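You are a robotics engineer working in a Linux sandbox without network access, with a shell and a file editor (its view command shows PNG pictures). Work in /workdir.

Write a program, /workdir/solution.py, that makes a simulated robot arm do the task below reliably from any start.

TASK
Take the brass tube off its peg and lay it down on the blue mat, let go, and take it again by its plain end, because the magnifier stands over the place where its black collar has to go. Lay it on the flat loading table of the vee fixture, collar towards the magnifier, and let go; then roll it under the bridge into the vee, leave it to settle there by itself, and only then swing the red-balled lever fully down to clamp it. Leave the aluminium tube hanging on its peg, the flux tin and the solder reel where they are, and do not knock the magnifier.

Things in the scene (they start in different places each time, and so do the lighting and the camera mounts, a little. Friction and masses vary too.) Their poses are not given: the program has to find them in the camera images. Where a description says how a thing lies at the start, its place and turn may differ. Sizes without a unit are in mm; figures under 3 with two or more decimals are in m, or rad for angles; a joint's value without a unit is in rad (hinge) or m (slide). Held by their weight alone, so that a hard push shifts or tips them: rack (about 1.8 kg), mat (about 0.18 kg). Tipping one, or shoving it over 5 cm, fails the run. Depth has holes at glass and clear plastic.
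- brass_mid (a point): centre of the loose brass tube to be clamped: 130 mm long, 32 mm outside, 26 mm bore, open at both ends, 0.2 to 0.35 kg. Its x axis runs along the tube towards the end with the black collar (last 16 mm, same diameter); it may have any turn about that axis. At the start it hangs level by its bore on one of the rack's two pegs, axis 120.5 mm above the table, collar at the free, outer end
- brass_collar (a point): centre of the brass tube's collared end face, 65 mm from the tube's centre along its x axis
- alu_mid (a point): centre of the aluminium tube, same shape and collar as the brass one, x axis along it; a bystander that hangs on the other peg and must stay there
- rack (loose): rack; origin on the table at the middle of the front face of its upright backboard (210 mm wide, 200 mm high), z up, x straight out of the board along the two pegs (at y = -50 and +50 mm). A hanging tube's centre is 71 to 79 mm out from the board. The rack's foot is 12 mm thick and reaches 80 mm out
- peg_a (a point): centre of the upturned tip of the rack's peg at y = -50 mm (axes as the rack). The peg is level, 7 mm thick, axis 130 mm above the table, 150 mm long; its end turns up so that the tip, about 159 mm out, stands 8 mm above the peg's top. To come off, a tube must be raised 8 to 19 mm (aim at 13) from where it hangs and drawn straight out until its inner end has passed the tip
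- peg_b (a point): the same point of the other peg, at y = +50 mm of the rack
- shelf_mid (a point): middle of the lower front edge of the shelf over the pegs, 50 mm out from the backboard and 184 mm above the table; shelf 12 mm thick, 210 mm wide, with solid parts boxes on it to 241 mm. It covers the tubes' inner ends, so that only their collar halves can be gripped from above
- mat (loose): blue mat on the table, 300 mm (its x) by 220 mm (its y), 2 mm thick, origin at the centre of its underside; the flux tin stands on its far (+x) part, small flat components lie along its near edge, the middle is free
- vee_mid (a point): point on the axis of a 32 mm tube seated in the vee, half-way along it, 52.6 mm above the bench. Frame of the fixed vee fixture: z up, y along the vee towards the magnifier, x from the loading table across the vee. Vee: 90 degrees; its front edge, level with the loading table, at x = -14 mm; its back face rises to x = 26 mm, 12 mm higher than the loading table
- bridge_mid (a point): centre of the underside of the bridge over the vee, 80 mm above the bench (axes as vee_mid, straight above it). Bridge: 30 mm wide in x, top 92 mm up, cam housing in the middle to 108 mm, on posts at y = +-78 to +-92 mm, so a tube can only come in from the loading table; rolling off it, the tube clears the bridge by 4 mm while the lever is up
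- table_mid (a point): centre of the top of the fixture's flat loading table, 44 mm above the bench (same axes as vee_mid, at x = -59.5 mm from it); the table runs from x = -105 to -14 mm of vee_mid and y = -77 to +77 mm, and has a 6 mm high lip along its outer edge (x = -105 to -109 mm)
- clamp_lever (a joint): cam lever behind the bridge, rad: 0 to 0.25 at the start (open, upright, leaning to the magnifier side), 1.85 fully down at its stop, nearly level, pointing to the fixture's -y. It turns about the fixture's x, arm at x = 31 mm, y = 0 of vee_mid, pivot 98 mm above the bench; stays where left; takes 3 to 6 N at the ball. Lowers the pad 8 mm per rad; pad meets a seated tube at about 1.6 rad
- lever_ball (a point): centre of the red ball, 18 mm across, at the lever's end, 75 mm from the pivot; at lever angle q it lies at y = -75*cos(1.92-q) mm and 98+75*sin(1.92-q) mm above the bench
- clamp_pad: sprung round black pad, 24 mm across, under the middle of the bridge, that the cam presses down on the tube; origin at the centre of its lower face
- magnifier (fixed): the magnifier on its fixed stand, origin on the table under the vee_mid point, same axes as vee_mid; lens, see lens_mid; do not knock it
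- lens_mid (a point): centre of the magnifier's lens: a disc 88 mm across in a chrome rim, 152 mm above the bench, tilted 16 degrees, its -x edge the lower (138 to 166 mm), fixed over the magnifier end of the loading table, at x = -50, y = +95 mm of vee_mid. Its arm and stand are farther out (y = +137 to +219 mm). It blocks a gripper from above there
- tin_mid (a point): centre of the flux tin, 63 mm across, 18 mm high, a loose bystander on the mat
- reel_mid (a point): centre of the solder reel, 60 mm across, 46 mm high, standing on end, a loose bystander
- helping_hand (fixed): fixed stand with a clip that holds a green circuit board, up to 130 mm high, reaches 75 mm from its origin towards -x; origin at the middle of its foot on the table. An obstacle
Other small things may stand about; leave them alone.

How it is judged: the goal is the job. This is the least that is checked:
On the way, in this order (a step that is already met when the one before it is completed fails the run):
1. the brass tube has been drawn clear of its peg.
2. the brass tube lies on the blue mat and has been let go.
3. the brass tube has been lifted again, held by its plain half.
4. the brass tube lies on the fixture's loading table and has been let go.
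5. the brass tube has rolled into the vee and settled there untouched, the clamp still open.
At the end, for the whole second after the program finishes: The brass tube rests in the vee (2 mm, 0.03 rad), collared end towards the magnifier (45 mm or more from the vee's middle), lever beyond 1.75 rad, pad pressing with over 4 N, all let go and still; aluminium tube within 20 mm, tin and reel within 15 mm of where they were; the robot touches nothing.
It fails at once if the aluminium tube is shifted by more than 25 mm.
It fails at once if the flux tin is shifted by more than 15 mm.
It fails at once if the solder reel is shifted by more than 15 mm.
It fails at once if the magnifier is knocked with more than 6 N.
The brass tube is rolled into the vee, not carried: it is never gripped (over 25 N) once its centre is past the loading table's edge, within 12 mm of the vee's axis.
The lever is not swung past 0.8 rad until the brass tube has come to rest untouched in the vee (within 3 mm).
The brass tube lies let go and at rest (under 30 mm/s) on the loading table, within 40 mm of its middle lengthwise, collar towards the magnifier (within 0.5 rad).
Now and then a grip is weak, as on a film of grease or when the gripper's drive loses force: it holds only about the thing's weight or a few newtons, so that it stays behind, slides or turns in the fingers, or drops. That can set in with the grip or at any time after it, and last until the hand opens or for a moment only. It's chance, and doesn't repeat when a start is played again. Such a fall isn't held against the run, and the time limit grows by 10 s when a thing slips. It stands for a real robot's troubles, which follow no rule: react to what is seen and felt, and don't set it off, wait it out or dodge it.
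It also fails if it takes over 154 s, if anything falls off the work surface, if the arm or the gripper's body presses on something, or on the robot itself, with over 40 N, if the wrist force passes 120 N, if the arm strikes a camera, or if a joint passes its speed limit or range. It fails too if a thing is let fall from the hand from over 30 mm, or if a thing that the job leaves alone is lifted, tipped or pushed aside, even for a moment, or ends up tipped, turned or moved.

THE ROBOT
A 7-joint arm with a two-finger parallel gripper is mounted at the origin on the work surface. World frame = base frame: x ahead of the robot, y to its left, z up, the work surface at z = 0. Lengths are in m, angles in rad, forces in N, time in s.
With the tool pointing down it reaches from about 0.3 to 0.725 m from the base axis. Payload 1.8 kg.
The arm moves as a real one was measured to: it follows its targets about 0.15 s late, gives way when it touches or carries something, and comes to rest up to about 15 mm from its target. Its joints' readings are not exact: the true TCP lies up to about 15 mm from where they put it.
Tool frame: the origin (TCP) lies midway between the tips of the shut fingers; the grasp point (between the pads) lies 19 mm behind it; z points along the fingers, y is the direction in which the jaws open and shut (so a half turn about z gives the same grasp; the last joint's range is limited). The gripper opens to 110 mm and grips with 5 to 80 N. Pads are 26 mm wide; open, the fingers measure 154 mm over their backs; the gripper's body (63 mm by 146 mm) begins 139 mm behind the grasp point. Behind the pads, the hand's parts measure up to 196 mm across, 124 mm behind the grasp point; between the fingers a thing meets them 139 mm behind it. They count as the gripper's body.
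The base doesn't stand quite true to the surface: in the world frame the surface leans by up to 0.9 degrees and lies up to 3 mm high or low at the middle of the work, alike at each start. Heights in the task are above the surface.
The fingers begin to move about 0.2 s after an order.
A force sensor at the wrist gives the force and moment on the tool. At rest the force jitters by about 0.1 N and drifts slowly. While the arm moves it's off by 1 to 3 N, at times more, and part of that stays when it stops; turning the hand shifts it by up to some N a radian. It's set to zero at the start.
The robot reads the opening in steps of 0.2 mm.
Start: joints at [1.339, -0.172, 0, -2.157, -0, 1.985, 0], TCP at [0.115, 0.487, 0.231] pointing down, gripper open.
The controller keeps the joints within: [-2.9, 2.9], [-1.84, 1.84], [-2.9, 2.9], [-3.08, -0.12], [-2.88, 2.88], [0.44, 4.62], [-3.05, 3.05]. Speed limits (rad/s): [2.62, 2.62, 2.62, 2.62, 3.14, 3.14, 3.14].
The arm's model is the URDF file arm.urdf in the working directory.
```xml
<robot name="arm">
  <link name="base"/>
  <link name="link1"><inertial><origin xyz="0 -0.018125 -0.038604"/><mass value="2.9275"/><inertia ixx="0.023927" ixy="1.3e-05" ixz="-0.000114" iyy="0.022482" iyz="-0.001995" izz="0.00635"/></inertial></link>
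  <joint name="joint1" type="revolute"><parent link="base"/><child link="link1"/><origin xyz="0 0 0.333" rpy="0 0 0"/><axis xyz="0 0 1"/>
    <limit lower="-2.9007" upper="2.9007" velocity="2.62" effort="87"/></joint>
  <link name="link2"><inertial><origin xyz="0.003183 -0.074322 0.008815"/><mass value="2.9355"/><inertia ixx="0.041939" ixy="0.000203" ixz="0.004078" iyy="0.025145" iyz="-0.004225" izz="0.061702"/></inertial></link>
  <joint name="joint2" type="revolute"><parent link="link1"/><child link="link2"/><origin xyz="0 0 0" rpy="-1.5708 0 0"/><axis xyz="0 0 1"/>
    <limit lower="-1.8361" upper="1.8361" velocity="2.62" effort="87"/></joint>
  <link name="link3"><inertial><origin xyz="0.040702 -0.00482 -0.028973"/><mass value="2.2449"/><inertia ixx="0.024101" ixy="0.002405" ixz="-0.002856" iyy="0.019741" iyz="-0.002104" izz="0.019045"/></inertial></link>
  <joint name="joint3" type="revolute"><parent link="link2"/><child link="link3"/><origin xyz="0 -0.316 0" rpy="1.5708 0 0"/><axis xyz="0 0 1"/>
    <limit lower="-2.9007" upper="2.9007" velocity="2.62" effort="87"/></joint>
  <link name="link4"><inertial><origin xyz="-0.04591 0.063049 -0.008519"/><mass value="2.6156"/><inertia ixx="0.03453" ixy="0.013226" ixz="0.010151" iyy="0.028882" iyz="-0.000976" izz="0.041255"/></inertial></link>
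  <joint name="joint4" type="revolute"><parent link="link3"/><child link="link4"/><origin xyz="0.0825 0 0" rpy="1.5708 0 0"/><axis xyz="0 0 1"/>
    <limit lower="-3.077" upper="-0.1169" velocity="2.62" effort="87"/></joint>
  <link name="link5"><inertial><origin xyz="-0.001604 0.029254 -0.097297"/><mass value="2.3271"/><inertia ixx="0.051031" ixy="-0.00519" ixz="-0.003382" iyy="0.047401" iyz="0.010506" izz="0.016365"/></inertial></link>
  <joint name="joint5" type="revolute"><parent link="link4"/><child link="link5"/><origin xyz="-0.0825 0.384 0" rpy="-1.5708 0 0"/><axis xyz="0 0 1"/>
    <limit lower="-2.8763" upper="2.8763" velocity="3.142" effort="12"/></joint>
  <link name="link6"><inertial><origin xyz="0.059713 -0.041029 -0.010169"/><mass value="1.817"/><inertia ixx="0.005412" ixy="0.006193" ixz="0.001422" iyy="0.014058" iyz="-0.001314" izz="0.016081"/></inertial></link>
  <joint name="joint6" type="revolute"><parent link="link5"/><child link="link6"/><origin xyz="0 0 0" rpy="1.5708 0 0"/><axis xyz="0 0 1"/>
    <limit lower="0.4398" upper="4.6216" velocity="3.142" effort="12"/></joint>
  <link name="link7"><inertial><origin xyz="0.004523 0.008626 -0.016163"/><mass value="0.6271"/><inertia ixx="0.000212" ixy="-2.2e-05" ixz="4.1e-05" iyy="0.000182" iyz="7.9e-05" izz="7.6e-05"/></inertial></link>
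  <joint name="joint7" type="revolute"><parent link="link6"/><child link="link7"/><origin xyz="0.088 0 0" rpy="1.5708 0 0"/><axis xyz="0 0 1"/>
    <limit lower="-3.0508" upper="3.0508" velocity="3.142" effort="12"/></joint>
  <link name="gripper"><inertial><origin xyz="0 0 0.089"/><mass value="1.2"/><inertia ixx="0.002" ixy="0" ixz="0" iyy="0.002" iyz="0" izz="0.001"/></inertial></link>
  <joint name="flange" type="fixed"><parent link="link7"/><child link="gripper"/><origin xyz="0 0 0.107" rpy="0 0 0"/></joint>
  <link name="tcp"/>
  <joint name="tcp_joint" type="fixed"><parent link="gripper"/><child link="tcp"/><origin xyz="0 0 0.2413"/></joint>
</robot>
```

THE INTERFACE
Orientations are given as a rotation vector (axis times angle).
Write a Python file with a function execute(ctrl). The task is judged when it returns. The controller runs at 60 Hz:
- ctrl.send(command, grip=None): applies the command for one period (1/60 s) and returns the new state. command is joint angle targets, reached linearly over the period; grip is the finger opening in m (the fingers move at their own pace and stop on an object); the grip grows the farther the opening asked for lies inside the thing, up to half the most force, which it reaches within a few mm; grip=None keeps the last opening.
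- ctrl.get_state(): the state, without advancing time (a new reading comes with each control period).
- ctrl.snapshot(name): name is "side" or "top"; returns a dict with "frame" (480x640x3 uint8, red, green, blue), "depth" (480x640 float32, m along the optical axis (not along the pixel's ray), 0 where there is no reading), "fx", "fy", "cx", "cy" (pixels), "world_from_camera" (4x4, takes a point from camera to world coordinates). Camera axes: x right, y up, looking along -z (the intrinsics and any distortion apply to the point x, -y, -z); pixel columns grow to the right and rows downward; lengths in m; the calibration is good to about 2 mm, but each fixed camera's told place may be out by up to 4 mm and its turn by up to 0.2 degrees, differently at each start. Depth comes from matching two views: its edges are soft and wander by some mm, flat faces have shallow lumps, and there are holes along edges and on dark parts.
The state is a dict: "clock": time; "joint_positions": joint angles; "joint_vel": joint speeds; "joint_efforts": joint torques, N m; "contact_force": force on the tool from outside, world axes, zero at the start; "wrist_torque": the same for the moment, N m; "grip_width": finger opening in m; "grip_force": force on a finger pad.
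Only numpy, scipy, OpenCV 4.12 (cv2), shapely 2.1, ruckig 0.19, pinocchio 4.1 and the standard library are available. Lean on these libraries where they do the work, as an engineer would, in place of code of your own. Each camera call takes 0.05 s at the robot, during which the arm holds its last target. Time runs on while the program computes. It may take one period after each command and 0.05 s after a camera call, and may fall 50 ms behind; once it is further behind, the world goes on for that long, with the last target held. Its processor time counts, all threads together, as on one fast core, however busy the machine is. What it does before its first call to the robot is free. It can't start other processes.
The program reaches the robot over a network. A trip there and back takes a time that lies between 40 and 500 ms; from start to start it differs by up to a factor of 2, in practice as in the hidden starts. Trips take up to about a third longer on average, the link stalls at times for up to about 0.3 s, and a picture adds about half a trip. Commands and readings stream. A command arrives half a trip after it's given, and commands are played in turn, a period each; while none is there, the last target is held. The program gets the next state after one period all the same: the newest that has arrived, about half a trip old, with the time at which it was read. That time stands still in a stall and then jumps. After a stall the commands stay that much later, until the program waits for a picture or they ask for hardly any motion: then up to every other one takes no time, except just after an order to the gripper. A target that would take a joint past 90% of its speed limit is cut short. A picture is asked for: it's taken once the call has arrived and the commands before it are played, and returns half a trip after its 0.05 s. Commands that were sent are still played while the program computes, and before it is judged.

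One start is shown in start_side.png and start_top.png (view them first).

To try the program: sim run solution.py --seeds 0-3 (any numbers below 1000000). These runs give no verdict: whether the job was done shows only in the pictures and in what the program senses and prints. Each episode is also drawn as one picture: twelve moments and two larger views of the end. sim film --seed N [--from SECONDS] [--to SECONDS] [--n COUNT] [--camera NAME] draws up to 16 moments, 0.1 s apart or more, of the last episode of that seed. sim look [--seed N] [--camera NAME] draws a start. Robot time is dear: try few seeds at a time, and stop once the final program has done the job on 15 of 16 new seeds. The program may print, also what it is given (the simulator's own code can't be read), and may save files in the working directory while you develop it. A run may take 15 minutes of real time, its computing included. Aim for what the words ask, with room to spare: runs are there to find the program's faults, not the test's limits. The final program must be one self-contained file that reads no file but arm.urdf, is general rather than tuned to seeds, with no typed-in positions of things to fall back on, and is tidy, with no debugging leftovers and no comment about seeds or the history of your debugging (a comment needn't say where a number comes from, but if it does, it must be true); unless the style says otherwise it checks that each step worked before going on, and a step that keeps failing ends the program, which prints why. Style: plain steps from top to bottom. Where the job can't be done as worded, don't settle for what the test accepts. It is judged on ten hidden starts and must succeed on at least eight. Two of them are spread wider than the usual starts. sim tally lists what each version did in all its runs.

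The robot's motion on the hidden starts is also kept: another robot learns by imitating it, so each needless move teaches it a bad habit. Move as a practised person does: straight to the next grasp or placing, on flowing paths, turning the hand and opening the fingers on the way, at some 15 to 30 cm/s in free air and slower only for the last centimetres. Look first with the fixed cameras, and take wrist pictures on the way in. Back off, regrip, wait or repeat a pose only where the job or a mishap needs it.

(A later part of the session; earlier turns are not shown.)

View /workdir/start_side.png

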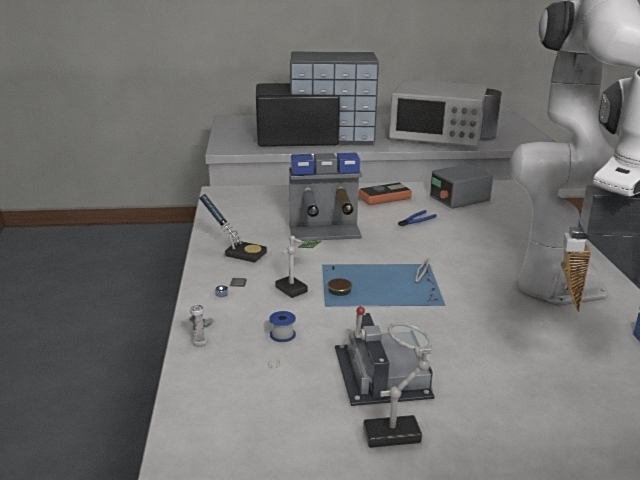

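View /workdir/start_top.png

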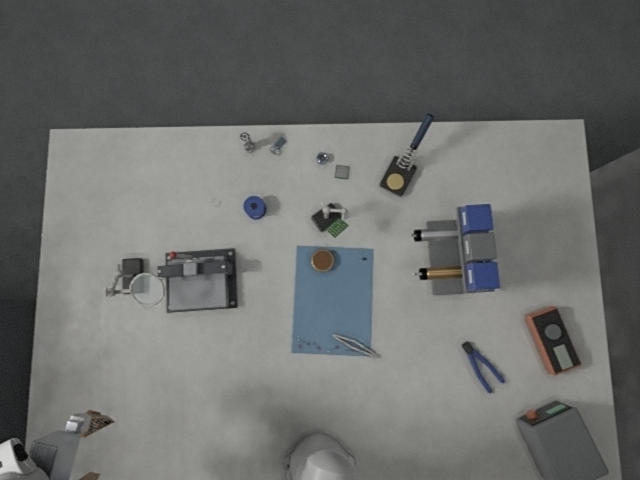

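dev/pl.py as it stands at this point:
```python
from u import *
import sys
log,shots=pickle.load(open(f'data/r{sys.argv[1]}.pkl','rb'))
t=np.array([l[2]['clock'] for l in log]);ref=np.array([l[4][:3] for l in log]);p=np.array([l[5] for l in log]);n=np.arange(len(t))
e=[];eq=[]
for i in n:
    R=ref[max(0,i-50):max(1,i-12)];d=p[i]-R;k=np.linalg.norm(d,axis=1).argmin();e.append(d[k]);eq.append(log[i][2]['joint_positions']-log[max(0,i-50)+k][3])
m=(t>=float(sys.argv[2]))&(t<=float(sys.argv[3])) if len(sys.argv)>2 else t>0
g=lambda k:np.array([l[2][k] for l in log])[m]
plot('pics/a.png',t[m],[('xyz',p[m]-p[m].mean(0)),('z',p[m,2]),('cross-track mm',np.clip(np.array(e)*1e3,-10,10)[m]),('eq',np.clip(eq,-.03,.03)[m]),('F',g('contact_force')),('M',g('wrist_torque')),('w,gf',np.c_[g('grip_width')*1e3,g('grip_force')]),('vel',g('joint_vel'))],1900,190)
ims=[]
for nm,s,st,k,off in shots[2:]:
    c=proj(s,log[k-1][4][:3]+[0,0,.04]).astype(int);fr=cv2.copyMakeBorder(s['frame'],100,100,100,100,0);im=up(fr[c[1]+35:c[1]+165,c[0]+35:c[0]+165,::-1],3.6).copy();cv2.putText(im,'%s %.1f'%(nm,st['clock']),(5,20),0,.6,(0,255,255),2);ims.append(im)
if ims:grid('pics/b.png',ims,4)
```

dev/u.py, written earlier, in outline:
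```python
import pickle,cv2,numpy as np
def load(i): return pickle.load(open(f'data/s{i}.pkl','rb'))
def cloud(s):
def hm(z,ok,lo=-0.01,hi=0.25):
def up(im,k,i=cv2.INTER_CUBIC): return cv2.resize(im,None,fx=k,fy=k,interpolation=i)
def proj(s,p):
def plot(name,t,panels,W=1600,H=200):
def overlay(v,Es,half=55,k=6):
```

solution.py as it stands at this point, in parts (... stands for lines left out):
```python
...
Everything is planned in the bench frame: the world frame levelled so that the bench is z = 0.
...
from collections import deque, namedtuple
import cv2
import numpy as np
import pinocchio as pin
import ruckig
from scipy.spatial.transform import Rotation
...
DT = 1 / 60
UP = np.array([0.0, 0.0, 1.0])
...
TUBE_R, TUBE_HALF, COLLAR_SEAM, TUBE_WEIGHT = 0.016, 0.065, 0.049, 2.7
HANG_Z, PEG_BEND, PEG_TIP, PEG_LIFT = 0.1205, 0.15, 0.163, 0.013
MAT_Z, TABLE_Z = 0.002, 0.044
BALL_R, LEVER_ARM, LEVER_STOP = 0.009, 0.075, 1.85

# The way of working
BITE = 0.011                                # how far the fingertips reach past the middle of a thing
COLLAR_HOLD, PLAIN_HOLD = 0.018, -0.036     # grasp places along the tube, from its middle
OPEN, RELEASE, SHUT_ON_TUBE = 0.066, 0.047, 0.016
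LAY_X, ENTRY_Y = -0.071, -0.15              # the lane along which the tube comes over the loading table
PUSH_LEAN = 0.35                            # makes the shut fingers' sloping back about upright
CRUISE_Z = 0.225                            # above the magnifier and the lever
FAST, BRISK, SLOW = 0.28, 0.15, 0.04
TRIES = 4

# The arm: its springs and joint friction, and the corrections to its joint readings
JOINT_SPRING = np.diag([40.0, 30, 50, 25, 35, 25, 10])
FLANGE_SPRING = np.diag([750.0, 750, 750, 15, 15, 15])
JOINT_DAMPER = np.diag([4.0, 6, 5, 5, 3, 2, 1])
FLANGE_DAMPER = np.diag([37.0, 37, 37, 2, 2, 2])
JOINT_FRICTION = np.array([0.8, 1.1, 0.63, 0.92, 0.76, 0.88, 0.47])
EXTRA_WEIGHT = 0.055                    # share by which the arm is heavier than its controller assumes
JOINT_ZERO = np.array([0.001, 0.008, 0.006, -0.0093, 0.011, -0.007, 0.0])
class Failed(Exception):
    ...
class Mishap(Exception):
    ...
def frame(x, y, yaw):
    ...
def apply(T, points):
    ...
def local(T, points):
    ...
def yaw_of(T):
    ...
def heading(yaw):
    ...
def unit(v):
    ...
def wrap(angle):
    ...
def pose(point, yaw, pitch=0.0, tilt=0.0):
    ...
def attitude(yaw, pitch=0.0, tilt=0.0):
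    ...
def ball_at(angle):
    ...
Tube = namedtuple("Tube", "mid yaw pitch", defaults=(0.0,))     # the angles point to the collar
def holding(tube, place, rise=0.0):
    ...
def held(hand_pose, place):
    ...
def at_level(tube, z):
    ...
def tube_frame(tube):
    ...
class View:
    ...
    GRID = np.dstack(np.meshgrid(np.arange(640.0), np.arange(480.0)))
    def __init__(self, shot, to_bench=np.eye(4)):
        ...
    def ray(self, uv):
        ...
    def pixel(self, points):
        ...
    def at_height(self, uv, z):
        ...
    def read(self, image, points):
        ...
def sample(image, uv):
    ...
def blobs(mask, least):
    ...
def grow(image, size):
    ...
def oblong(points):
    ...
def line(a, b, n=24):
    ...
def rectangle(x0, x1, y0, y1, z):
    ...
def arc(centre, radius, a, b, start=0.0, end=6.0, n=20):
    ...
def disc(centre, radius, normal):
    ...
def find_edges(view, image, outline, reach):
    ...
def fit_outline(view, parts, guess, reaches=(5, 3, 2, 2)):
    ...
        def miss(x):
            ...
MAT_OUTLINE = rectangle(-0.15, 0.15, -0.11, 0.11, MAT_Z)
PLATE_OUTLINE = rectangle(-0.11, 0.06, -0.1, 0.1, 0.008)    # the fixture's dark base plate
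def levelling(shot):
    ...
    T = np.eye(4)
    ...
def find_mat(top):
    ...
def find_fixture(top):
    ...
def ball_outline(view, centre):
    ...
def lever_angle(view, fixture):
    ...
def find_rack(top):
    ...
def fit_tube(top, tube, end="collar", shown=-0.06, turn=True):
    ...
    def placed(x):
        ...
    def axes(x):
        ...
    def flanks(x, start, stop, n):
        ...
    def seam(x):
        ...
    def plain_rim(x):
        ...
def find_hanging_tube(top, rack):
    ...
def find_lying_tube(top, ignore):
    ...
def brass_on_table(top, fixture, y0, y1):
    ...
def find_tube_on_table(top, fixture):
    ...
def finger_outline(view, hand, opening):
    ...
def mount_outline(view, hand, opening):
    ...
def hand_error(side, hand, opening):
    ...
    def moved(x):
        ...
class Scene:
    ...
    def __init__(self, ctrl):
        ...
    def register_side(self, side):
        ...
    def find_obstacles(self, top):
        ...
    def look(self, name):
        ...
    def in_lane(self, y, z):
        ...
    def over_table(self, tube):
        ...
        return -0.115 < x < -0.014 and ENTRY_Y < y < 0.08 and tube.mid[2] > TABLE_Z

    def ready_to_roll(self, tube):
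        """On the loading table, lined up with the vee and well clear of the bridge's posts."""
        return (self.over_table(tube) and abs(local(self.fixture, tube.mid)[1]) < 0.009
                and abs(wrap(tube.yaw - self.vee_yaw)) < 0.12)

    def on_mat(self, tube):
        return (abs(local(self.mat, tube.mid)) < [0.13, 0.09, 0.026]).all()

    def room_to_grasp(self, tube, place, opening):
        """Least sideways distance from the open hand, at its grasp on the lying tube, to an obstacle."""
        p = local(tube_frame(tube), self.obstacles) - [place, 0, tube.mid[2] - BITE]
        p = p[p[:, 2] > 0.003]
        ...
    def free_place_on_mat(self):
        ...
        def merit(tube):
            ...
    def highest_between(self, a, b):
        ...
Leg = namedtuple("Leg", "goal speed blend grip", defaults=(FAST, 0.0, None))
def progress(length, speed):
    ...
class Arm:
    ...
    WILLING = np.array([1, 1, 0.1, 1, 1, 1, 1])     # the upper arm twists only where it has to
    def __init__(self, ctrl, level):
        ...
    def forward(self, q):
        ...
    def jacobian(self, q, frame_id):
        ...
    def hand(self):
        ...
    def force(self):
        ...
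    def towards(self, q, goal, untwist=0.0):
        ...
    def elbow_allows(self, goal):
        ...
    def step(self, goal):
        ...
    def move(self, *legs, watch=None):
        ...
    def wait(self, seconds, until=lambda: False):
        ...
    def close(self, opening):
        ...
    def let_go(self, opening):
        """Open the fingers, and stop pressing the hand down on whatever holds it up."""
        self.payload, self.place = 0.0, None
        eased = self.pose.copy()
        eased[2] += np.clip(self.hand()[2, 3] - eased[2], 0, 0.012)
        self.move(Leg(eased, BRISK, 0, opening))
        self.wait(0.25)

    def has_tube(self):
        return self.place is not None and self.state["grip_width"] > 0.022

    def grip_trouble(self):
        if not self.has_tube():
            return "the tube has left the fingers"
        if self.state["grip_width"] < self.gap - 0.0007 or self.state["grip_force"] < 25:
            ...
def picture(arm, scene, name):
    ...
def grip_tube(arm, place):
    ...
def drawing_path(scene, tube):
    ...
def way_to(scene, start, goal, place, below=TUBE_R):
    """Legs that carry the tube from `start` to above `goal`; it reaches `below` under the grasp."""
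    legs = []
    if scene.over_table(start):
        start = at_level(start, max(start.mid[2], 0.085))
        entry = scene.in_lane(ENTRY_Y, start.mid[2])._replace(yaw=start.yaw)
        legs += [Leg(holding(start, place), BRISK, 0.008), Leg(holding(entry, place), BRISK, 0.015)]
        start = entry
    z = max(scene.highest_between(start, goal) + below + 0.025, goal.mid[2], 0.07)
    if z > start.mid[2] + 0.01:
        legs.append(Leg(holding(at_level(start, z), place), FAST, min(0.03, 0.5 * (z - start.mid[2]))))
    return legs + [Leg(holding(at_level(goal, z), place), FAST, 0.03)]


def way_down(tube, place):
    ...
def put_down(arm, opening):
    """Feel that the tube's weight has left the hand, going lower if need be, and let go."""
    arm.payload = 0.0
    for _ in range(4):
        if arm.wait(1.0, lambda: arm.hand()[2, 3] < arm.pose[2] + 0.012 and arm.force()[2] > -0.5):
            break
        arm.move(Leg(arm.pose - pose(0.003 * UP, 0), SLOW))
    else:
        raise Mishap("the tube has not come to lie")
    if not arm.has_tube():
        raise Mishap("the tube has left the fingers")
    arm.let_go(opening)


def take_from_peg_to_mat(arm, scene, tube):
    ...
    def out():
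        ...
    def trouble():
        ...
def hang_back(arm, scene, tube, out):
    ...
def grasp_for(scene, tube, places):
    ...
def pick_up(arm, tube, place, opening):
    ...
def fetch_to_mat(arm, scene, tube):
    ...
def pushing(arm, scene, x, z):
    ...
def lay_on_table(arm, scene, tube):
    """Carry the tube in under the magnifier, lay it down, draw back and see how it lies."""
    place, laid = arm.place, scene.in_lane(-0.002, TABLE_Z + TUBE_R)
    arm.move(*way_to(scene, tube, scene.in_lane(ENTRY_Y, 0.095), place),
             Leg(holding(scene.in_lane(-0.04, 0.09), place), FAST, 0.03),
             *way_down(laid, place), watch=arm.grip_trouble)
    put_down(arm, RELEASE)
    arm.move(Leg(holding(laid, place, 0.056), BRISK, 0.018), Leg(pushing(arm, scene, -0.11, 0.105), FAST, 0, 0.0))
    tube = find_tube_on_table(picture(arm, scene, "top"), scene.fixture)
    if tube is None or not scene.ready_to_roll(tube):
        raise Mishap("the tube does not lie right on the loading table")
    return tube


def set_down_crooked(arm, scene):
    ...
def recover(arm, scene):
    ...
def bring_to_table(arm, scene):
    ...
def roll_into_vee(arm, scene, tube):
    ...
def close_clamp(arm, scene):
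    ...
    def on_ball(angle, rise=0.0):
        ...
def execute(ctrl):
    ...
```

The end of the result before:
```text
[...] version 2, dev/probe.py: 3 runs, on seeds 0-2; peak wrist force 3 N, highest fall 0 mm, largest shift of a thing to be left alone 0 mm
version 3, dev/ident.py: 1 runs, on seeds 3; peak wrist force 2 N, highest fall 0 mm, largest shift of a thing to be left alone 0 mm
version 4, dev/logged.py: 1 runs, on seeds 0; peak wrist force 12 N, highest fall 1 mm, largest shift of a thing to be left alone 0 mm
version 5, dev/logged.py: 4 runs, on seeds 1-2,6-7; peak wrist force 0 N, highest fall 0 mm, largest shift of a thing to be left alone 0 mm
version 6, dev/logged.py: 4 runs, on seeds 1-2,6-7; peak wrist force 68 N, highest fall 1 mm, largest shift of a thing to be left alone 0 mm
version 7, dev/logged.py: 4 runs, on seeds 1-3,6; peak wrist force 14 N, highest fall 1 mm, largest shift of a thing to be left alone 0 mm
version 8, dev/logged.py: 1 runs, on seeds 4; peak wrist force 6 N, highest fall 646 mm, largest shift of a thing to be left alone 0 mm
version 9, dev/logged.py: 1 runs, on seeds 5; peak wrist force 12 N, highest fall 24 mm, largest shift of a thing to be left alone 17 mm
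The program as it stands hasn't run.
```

```bash
cd /workdir && sim film --seed 4 --from 18.3 --to 21.3 --n 16 --camera side; python dev/pl.py 4 16 23
```

```text
picture: /workdir/pics/part_1_4.png
```

View /workdir/pics/part_1_4.png

View /workdir/pics/a.png

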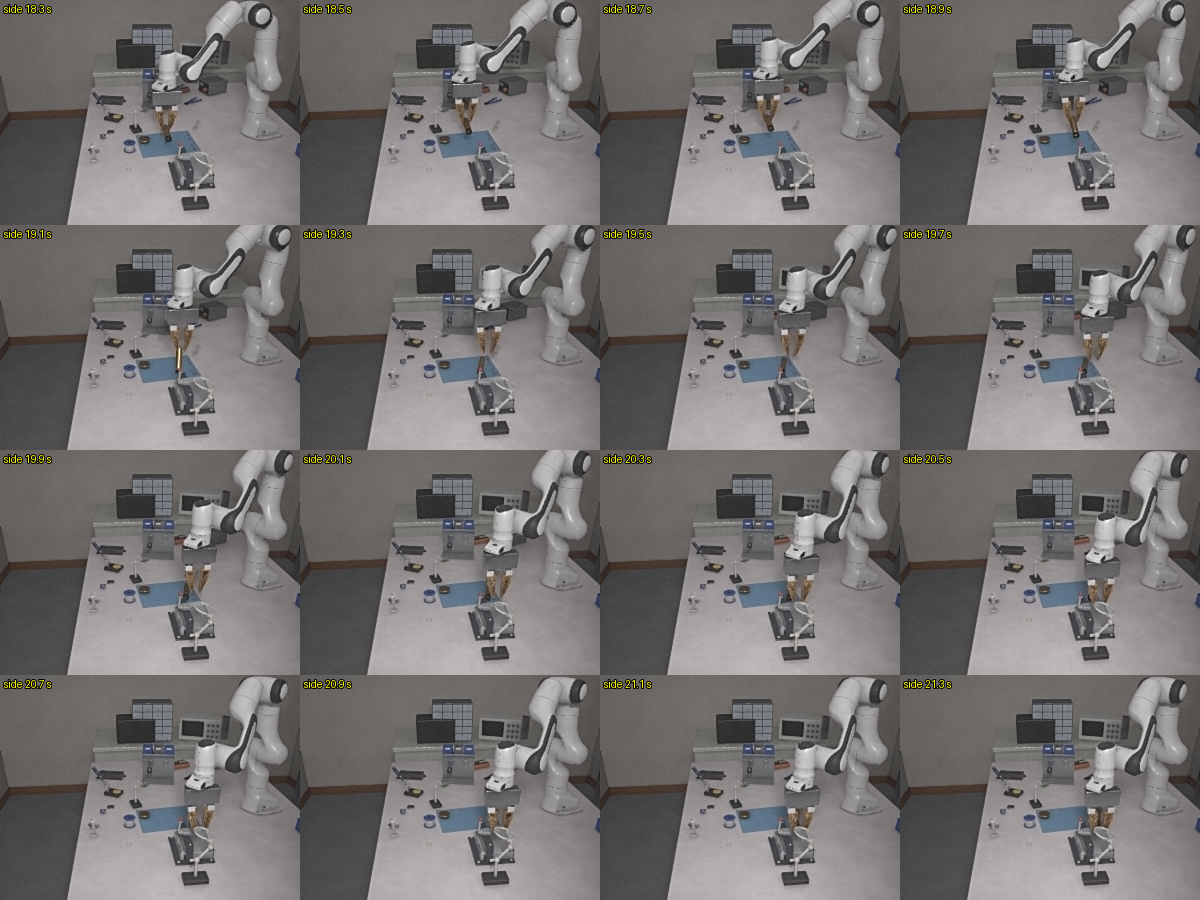

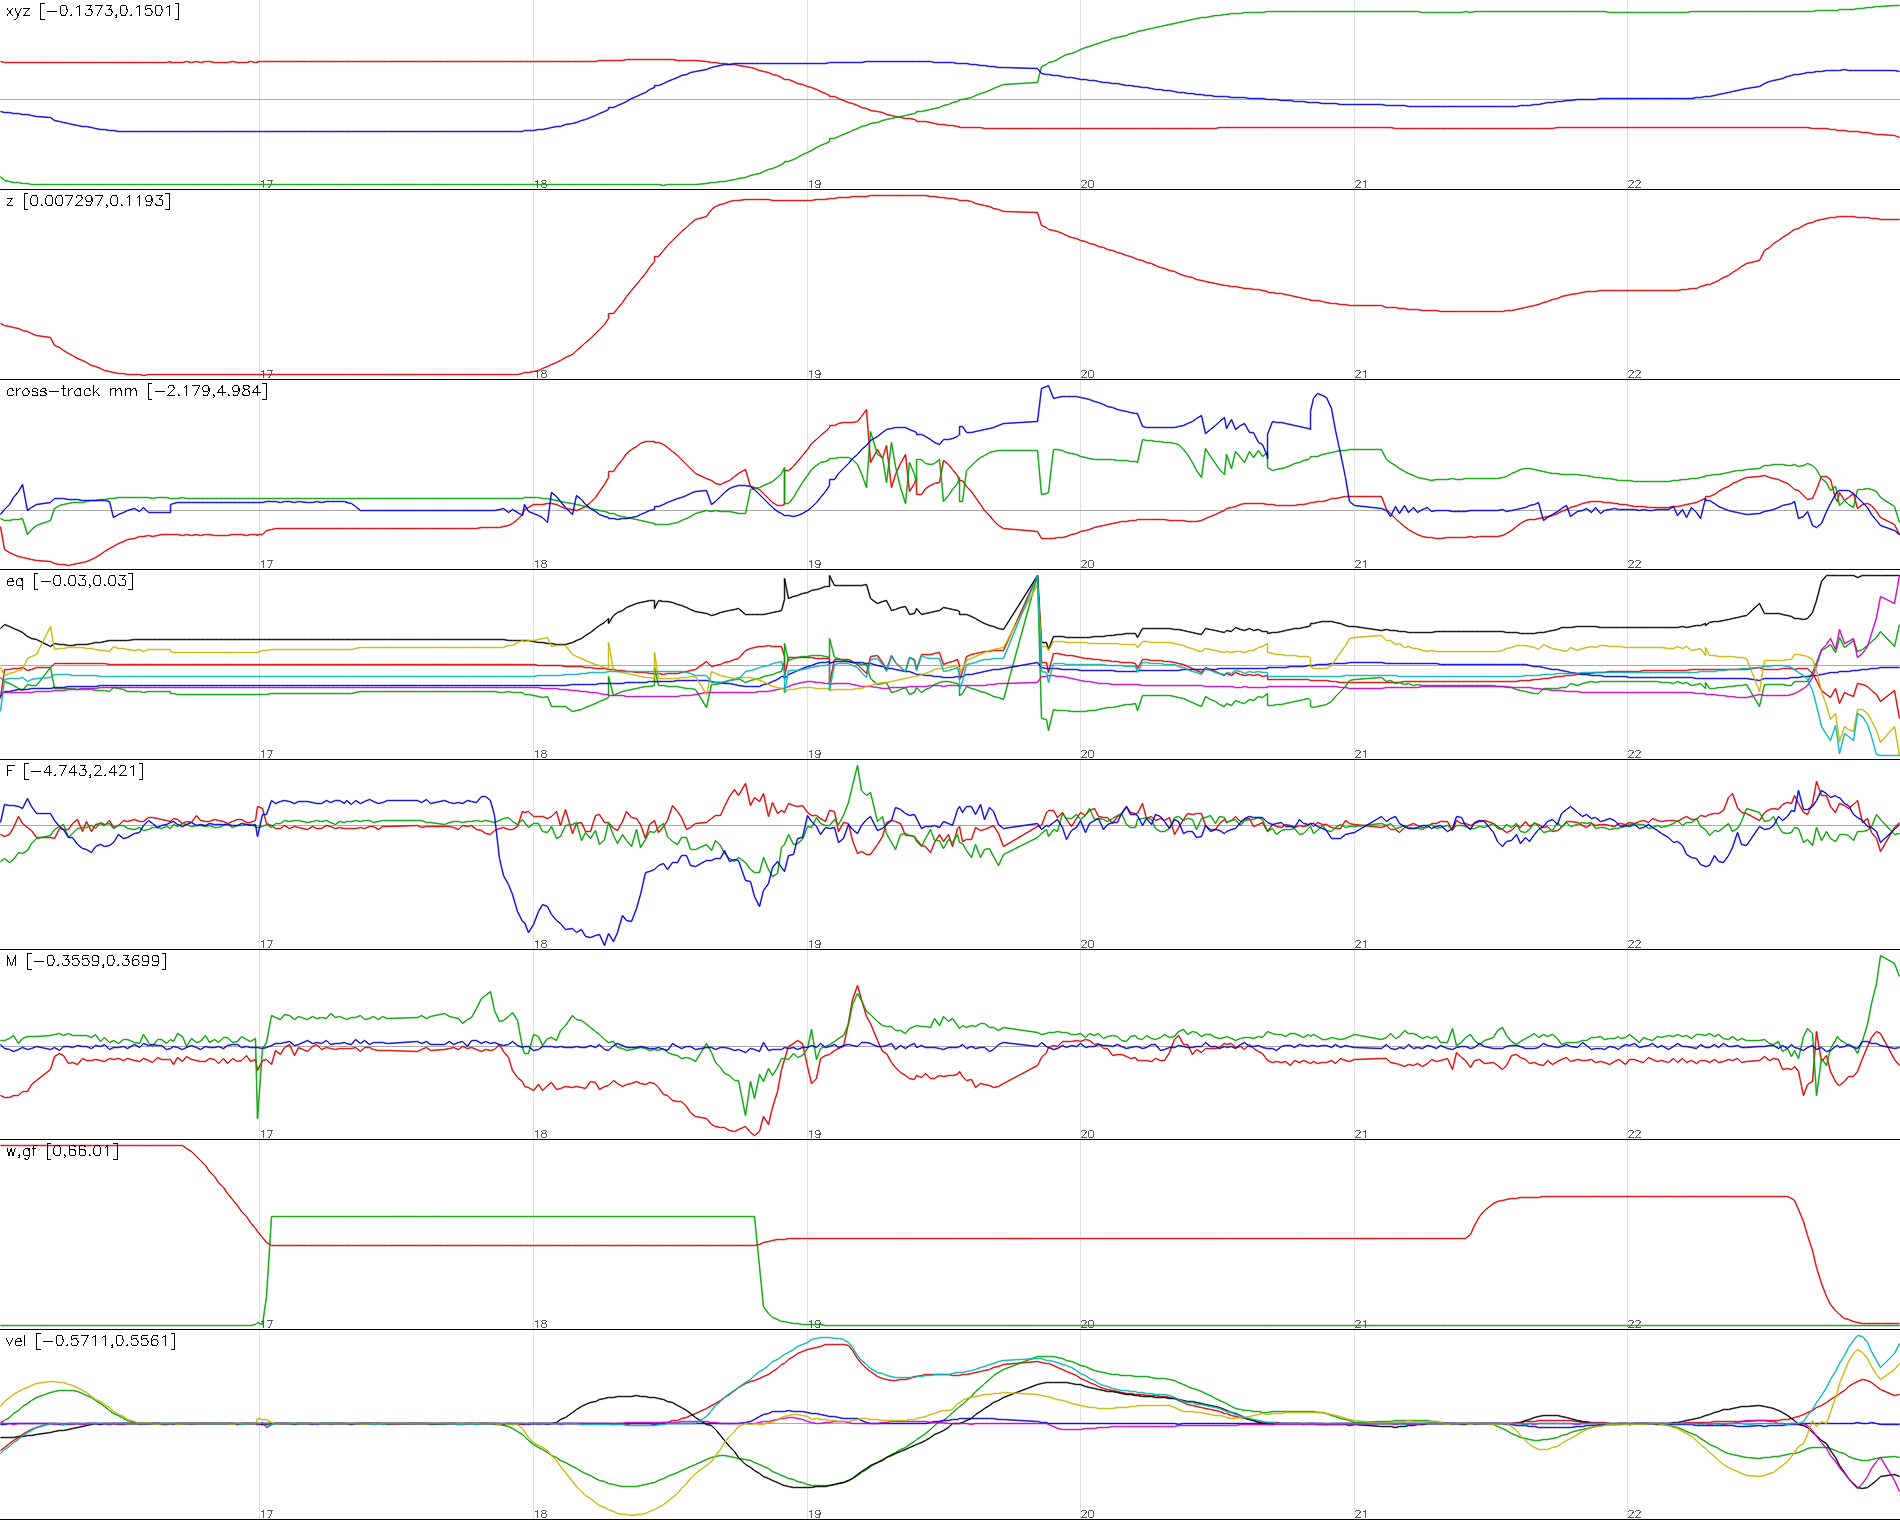

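```bash
cd /workdir && ls -t pics | head; cat > dev/diff.py <<'E'
import sys;sys.path.insert(0,'dev')
from u import *
log,shots=pickle.load(open(f'data/r{sys.argv[1]}.pkl','rb'))
tops=[(s[2]['clock'],s[1]['frame'][...,::-1]) for s in shots if s[0]=='top']
print([round(t,1) for t,_ in tops])
grid('pics/b.png',[up(f[120:480,60:600],1.6) for _,f in [tops[0],tops[1],tops[3],tops[-1]]],2)
E
python dev/diff.py 5; sim film --seed 5 --from 10.5 --to 18 --n 16 --camera top
```

View /workdir/pics/b.png

```text
b.png
a.png
part_1_4.png
film_27_5.png
film_26_4.png
part_0_6.png
a2.png
film_25_6.png
film_25_3.png
film_25_2.png
[0.6, 23.2, 24.2, 44.8, 49.3]
picture: /workdir/pics/part_2_5.png
```

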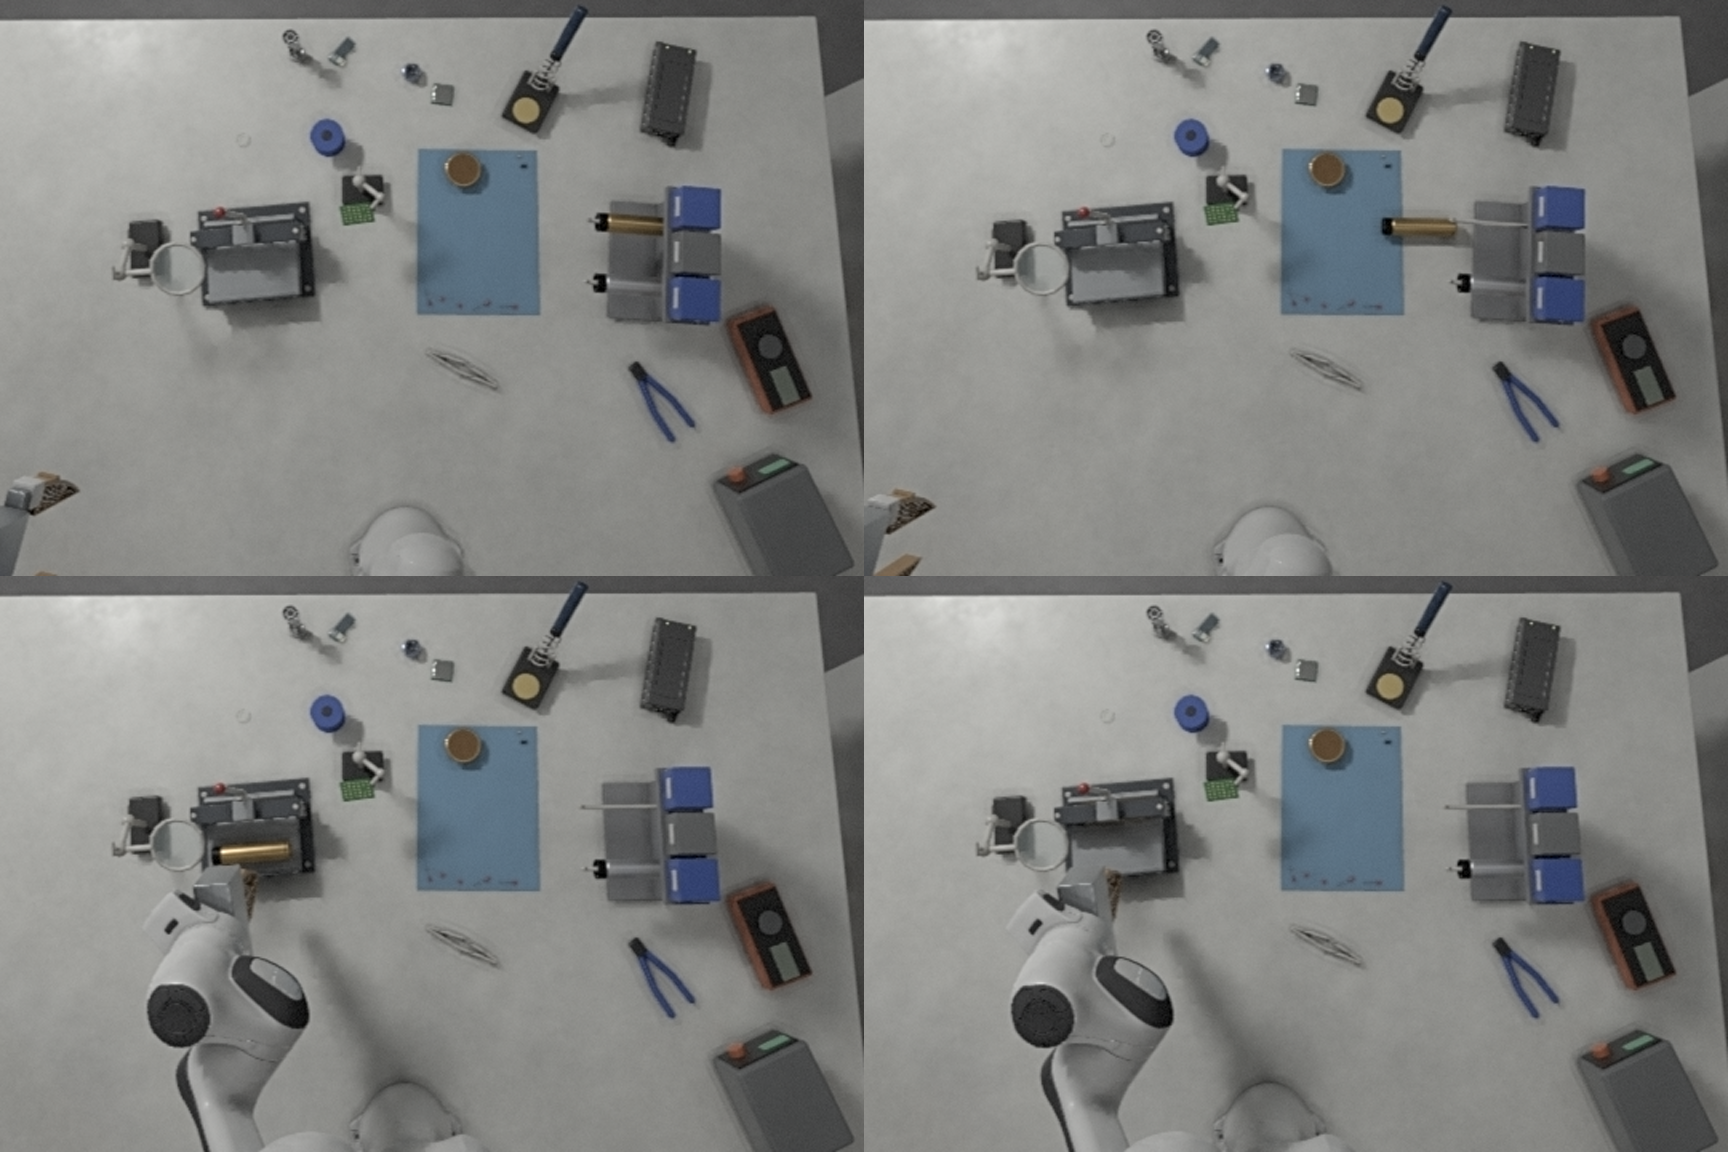

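```bash
cd /workdir && python - <<'E'
s=open('solution.py').read()
def rep(a,b):
    global s
    assert s.count(a)==1,(s.count(a),a);s=s.replace(a,b)
rep("LAY_X, ENTRY_Y = -0.071, -0.15              #","LAY_X, ENTRY_Y = -0.071, -0.175             #")
rep("""    def on_mat(self, tube):
""","""    def under_pegs(self, tube):
        \"\"\"How far a lying tube reaches in under the rack's pegs.\"\"\"
        x, y, z = local(self.rack, tube.mid + np.outer([-TUBE_HALF, 0, TUBE_HALF], heading(tube.yaw))).T
        return (PEG_TIP + 0.025 - x)[(abs(y) < 0.1) & (z < 0.08)].max(initial=0.0)

    def on_mat(self, tube):
""")
rep("""    legs = []
    if scene.over_table(start):
        start = at_level(start, max(start.mid[2], 0.085))
        entry = scene.in_lane(ENTRY_Y, start.mid[2])._replace(yaw=start.yaw)
        legs += [Leg(holding(start, place), BRISK, 0.008), Leg(holding(entry, place), BRISK, 0.015)]
        start = entry
""","""    legs, clear = [], None
    if scene.over_table(start):
        clear = scene.in_lane(ENTRY_Y, max(start.mid[2], 0.085))._replace(yaw=start.yaw)
    elif scene.under_pegs(start):
        clear = Tube(start.mid + scene.under_pegs(start) * scene.rack[:3, 0] + 0.02 * UP, start.yaw)
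    if clear:
        legs += [Leg(holding(at_level(start, clear.mid[2]), place), BRISK, 0.008), Leg(holding(clear, place), BRISK, 0.01)]
        start = clear
""")
rep("""        if arm.wait(1.0, lambda: arm.hand()[2, 3] < arm.pose[2] + 0.012 and arm.force()[2] > -0.5):
""","""        if arm.wait(1.0, lambda: arm.has_arrived() and arm.force()[2] > -0.5):
""")
rep("""    def has_tube(self):
""","""    def has_arrived(self):
        return abs(self.hand()[2, 3] - self.pose[2]) < 0.015 and abs(self.state["joint_vel"]).max() < 0.04

    def has_tube(self):
""")
rep("scene.in_lane(ENTRY_Y, 0.095), place),\n             Leg(holding(scene.in_lane(-0.04, 0.09)","scene.in_lane(ENTRY_Y, 0.09), place),\n             Leg(holding(scene.in_lane(-0.04, 0.088)")
open('solution.py','w').write(s)
E
cat dev/dry.py; python dev/dry.py 0 1 2 3 4 5 6 7; python - <<'E'
import pickle,numpy as np
log,_=pickle.load(open('/workdir/data/r5.pkl','rb'))
v=np.array([abs(l[2]['joint_vel']).max() for l in log]);t=np.array([l[2]['clock'] for l in log])
print(np.round(v[(t>12)&(t<18)][::4],3))
E
```

```text
from u import *
from model import Model
import sys;sys.path.insert(0,'.');import solution as S
for seed in map(int,sys.argv[1:]):
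  d=load(seed)
  class C(Model):
    w=.11;cm=[];sub=True
    def snapshot(s,n):return d[n][0]
    def send(s,q,g=None):
        if g is not None:s.w+=np.clip(max(g,.029 if .015<g<.03 and s.sub else 0)-s.w,-.004,.004)
        s.cm.append(q);return super().send(q)
    def get_state(s):return dict(super().get_state(),contact_force=np.zeros(3),wrist_torque=np.zeros(3),grip_force=40,grip_width=s.w)
  c=C(d['state']['joint_positions']);sc=S.Scene(c);a=S.Arm(c,sc.level);S.find_tube_on_table=lambda *_:sc.in_lane(0,.06);la=S.lever_angle;S.lever_angle=lambda *_:1.85
  t=S.bring_to_table(a,sc);S.roll_into_vee(a,sc,t);S.close_clamp(a,sc);S.lever_angle=la
  H=np.array(c.hist);print(seed,round(c.t,1),'min',H.min(0).round(2),'max',H.max(0).round(2),'v',(abs(np.diff(H,axis=0)).max(0)*60).round(1),'vc',(abs(np.diff(c.cm,axis=0)).max(0)*60).round(1))
0 27.4 min [-0.5  -0.82 -0.11 -2.67 -0.68  1.84 -1.92] max [ 1.34  0.19  0.04 -1.84 -0.    2.77  0.  ] v [0.8 0.6 0.1 1.  1.  1.  1.2] vc [0.8 0.7 0.2 1.  1.1 1.1 1.2]
1 27.4 min [-0.63 -0.84 -0.11 -2.94 -0.16  1.85 -2.41] max [ 1.34  0.34  0.03 -1.89  0.    3.05 -0.  ] v [0.9 0.7 0.1 1.  0.3 0.9 1. ] vc [0.9 0.8 0.3 1.  0.6 1.  1. ]
2 27.3 min [-0.59 -0.83 -0.11 -2.94 -0.68  1.85 -2.05] max [ 1.34  0.32  0.03 -2.11 -0.    2.91  0.  ] v [0.8 0.8 0.1 0.9 1.  0.9 0.9] vc [0.8 0.8 0.2 0.9 1.  0.9 0.9]
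3 27.5 min [-0.46 -0.73 -0.1  -2.82 -0.61  1.88 -2.1 ] max [ 1.34  0.19  0.03 -1.87  0.    2.9   0.  ] v [0.8 0.6 0.1 1.1 0.8 1.2 0.9] vc [0.8 0.7 0.2 1.2 0.9 1.3 1. ]
4 27.9 min [-0.59 -0.82 -0.11 -2.66 -0.7   1.85 -2.04] max [ 1.34  0.22  0.03 -1.8   0.    2.74 -0.  ] v [0.8 0.6 0.1 0.9 1.  1.  1.2] vc [0.8 0.7 0.2 1.  1.1 1.1 1.3]
5 27.9 min [-0.57 -0.72 -0.1  -2.72 -0.66  1.89 -2.09] max [ 1.34  0.37  0.03 -1.7   0.    2.88 -0.  ] v [0.8 0.7 0.1 1.1 0.9 1.2 1. ] vc [0.8 0.7 0.2 1.2 1.  1.3 1.1]
6 28.5 min [-0.38 -0.54 -0.08 -2.88 -0.63  1.9  -1.98] max [ 1.34  0.46  0.04 -1.54  0.27  2.93 -0.  ] v [0.7 0.9 0.1 1.1 0.8 1.2 0.9] vc [0.7 0.9 0.2 1.2 0.8 1.3 1. ]
7 27.4 min [-0.4  -0.63 -0.09 -2.57 -0.65  1.92 -1.9 ] max [ 1.34  0.41  0.02 -1.53  0.    2.75 -0.  ] v [0.7 0.6 0.1 1.1 1.  1.1 1.1] vc [0.7 0.6 0.2 1.1 1.1 1.2 1.2]
[0.177 0.152 0.099 0.134 0.217 0.31  0.329 0.397 0.425 0.408 0.366 0.327
 0.304 0.305 0.305 0.292 0.264 0.205 0.165 0.109 0.077 0.061 0.061 0.053
 0.025 0.009 0.015 0.029 0.028 0.015 0.001 0.002 0.001 0.034 0.088 0.116
 0.093 0.047 0.02  0.003 0.005 0.001 0.009 0.062 0.152 0.206 0.215 0.225
 0.259 0.259 0.259 0.137 0.145 0.163 0.206 0.221 0.197 0.152 0.065 0.024
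 0.013 0.011 0.011 0.008 0.006 0.003 0.003 0.001 0.001 0.001 0.001 0.001
 0.001 0.001 0.001 0.001 0.002 0.002 0.001 0.001 0.001 0.001 0.002 0.002
 0.001 0.001 0.001 0.001 0.001 0.001]
```

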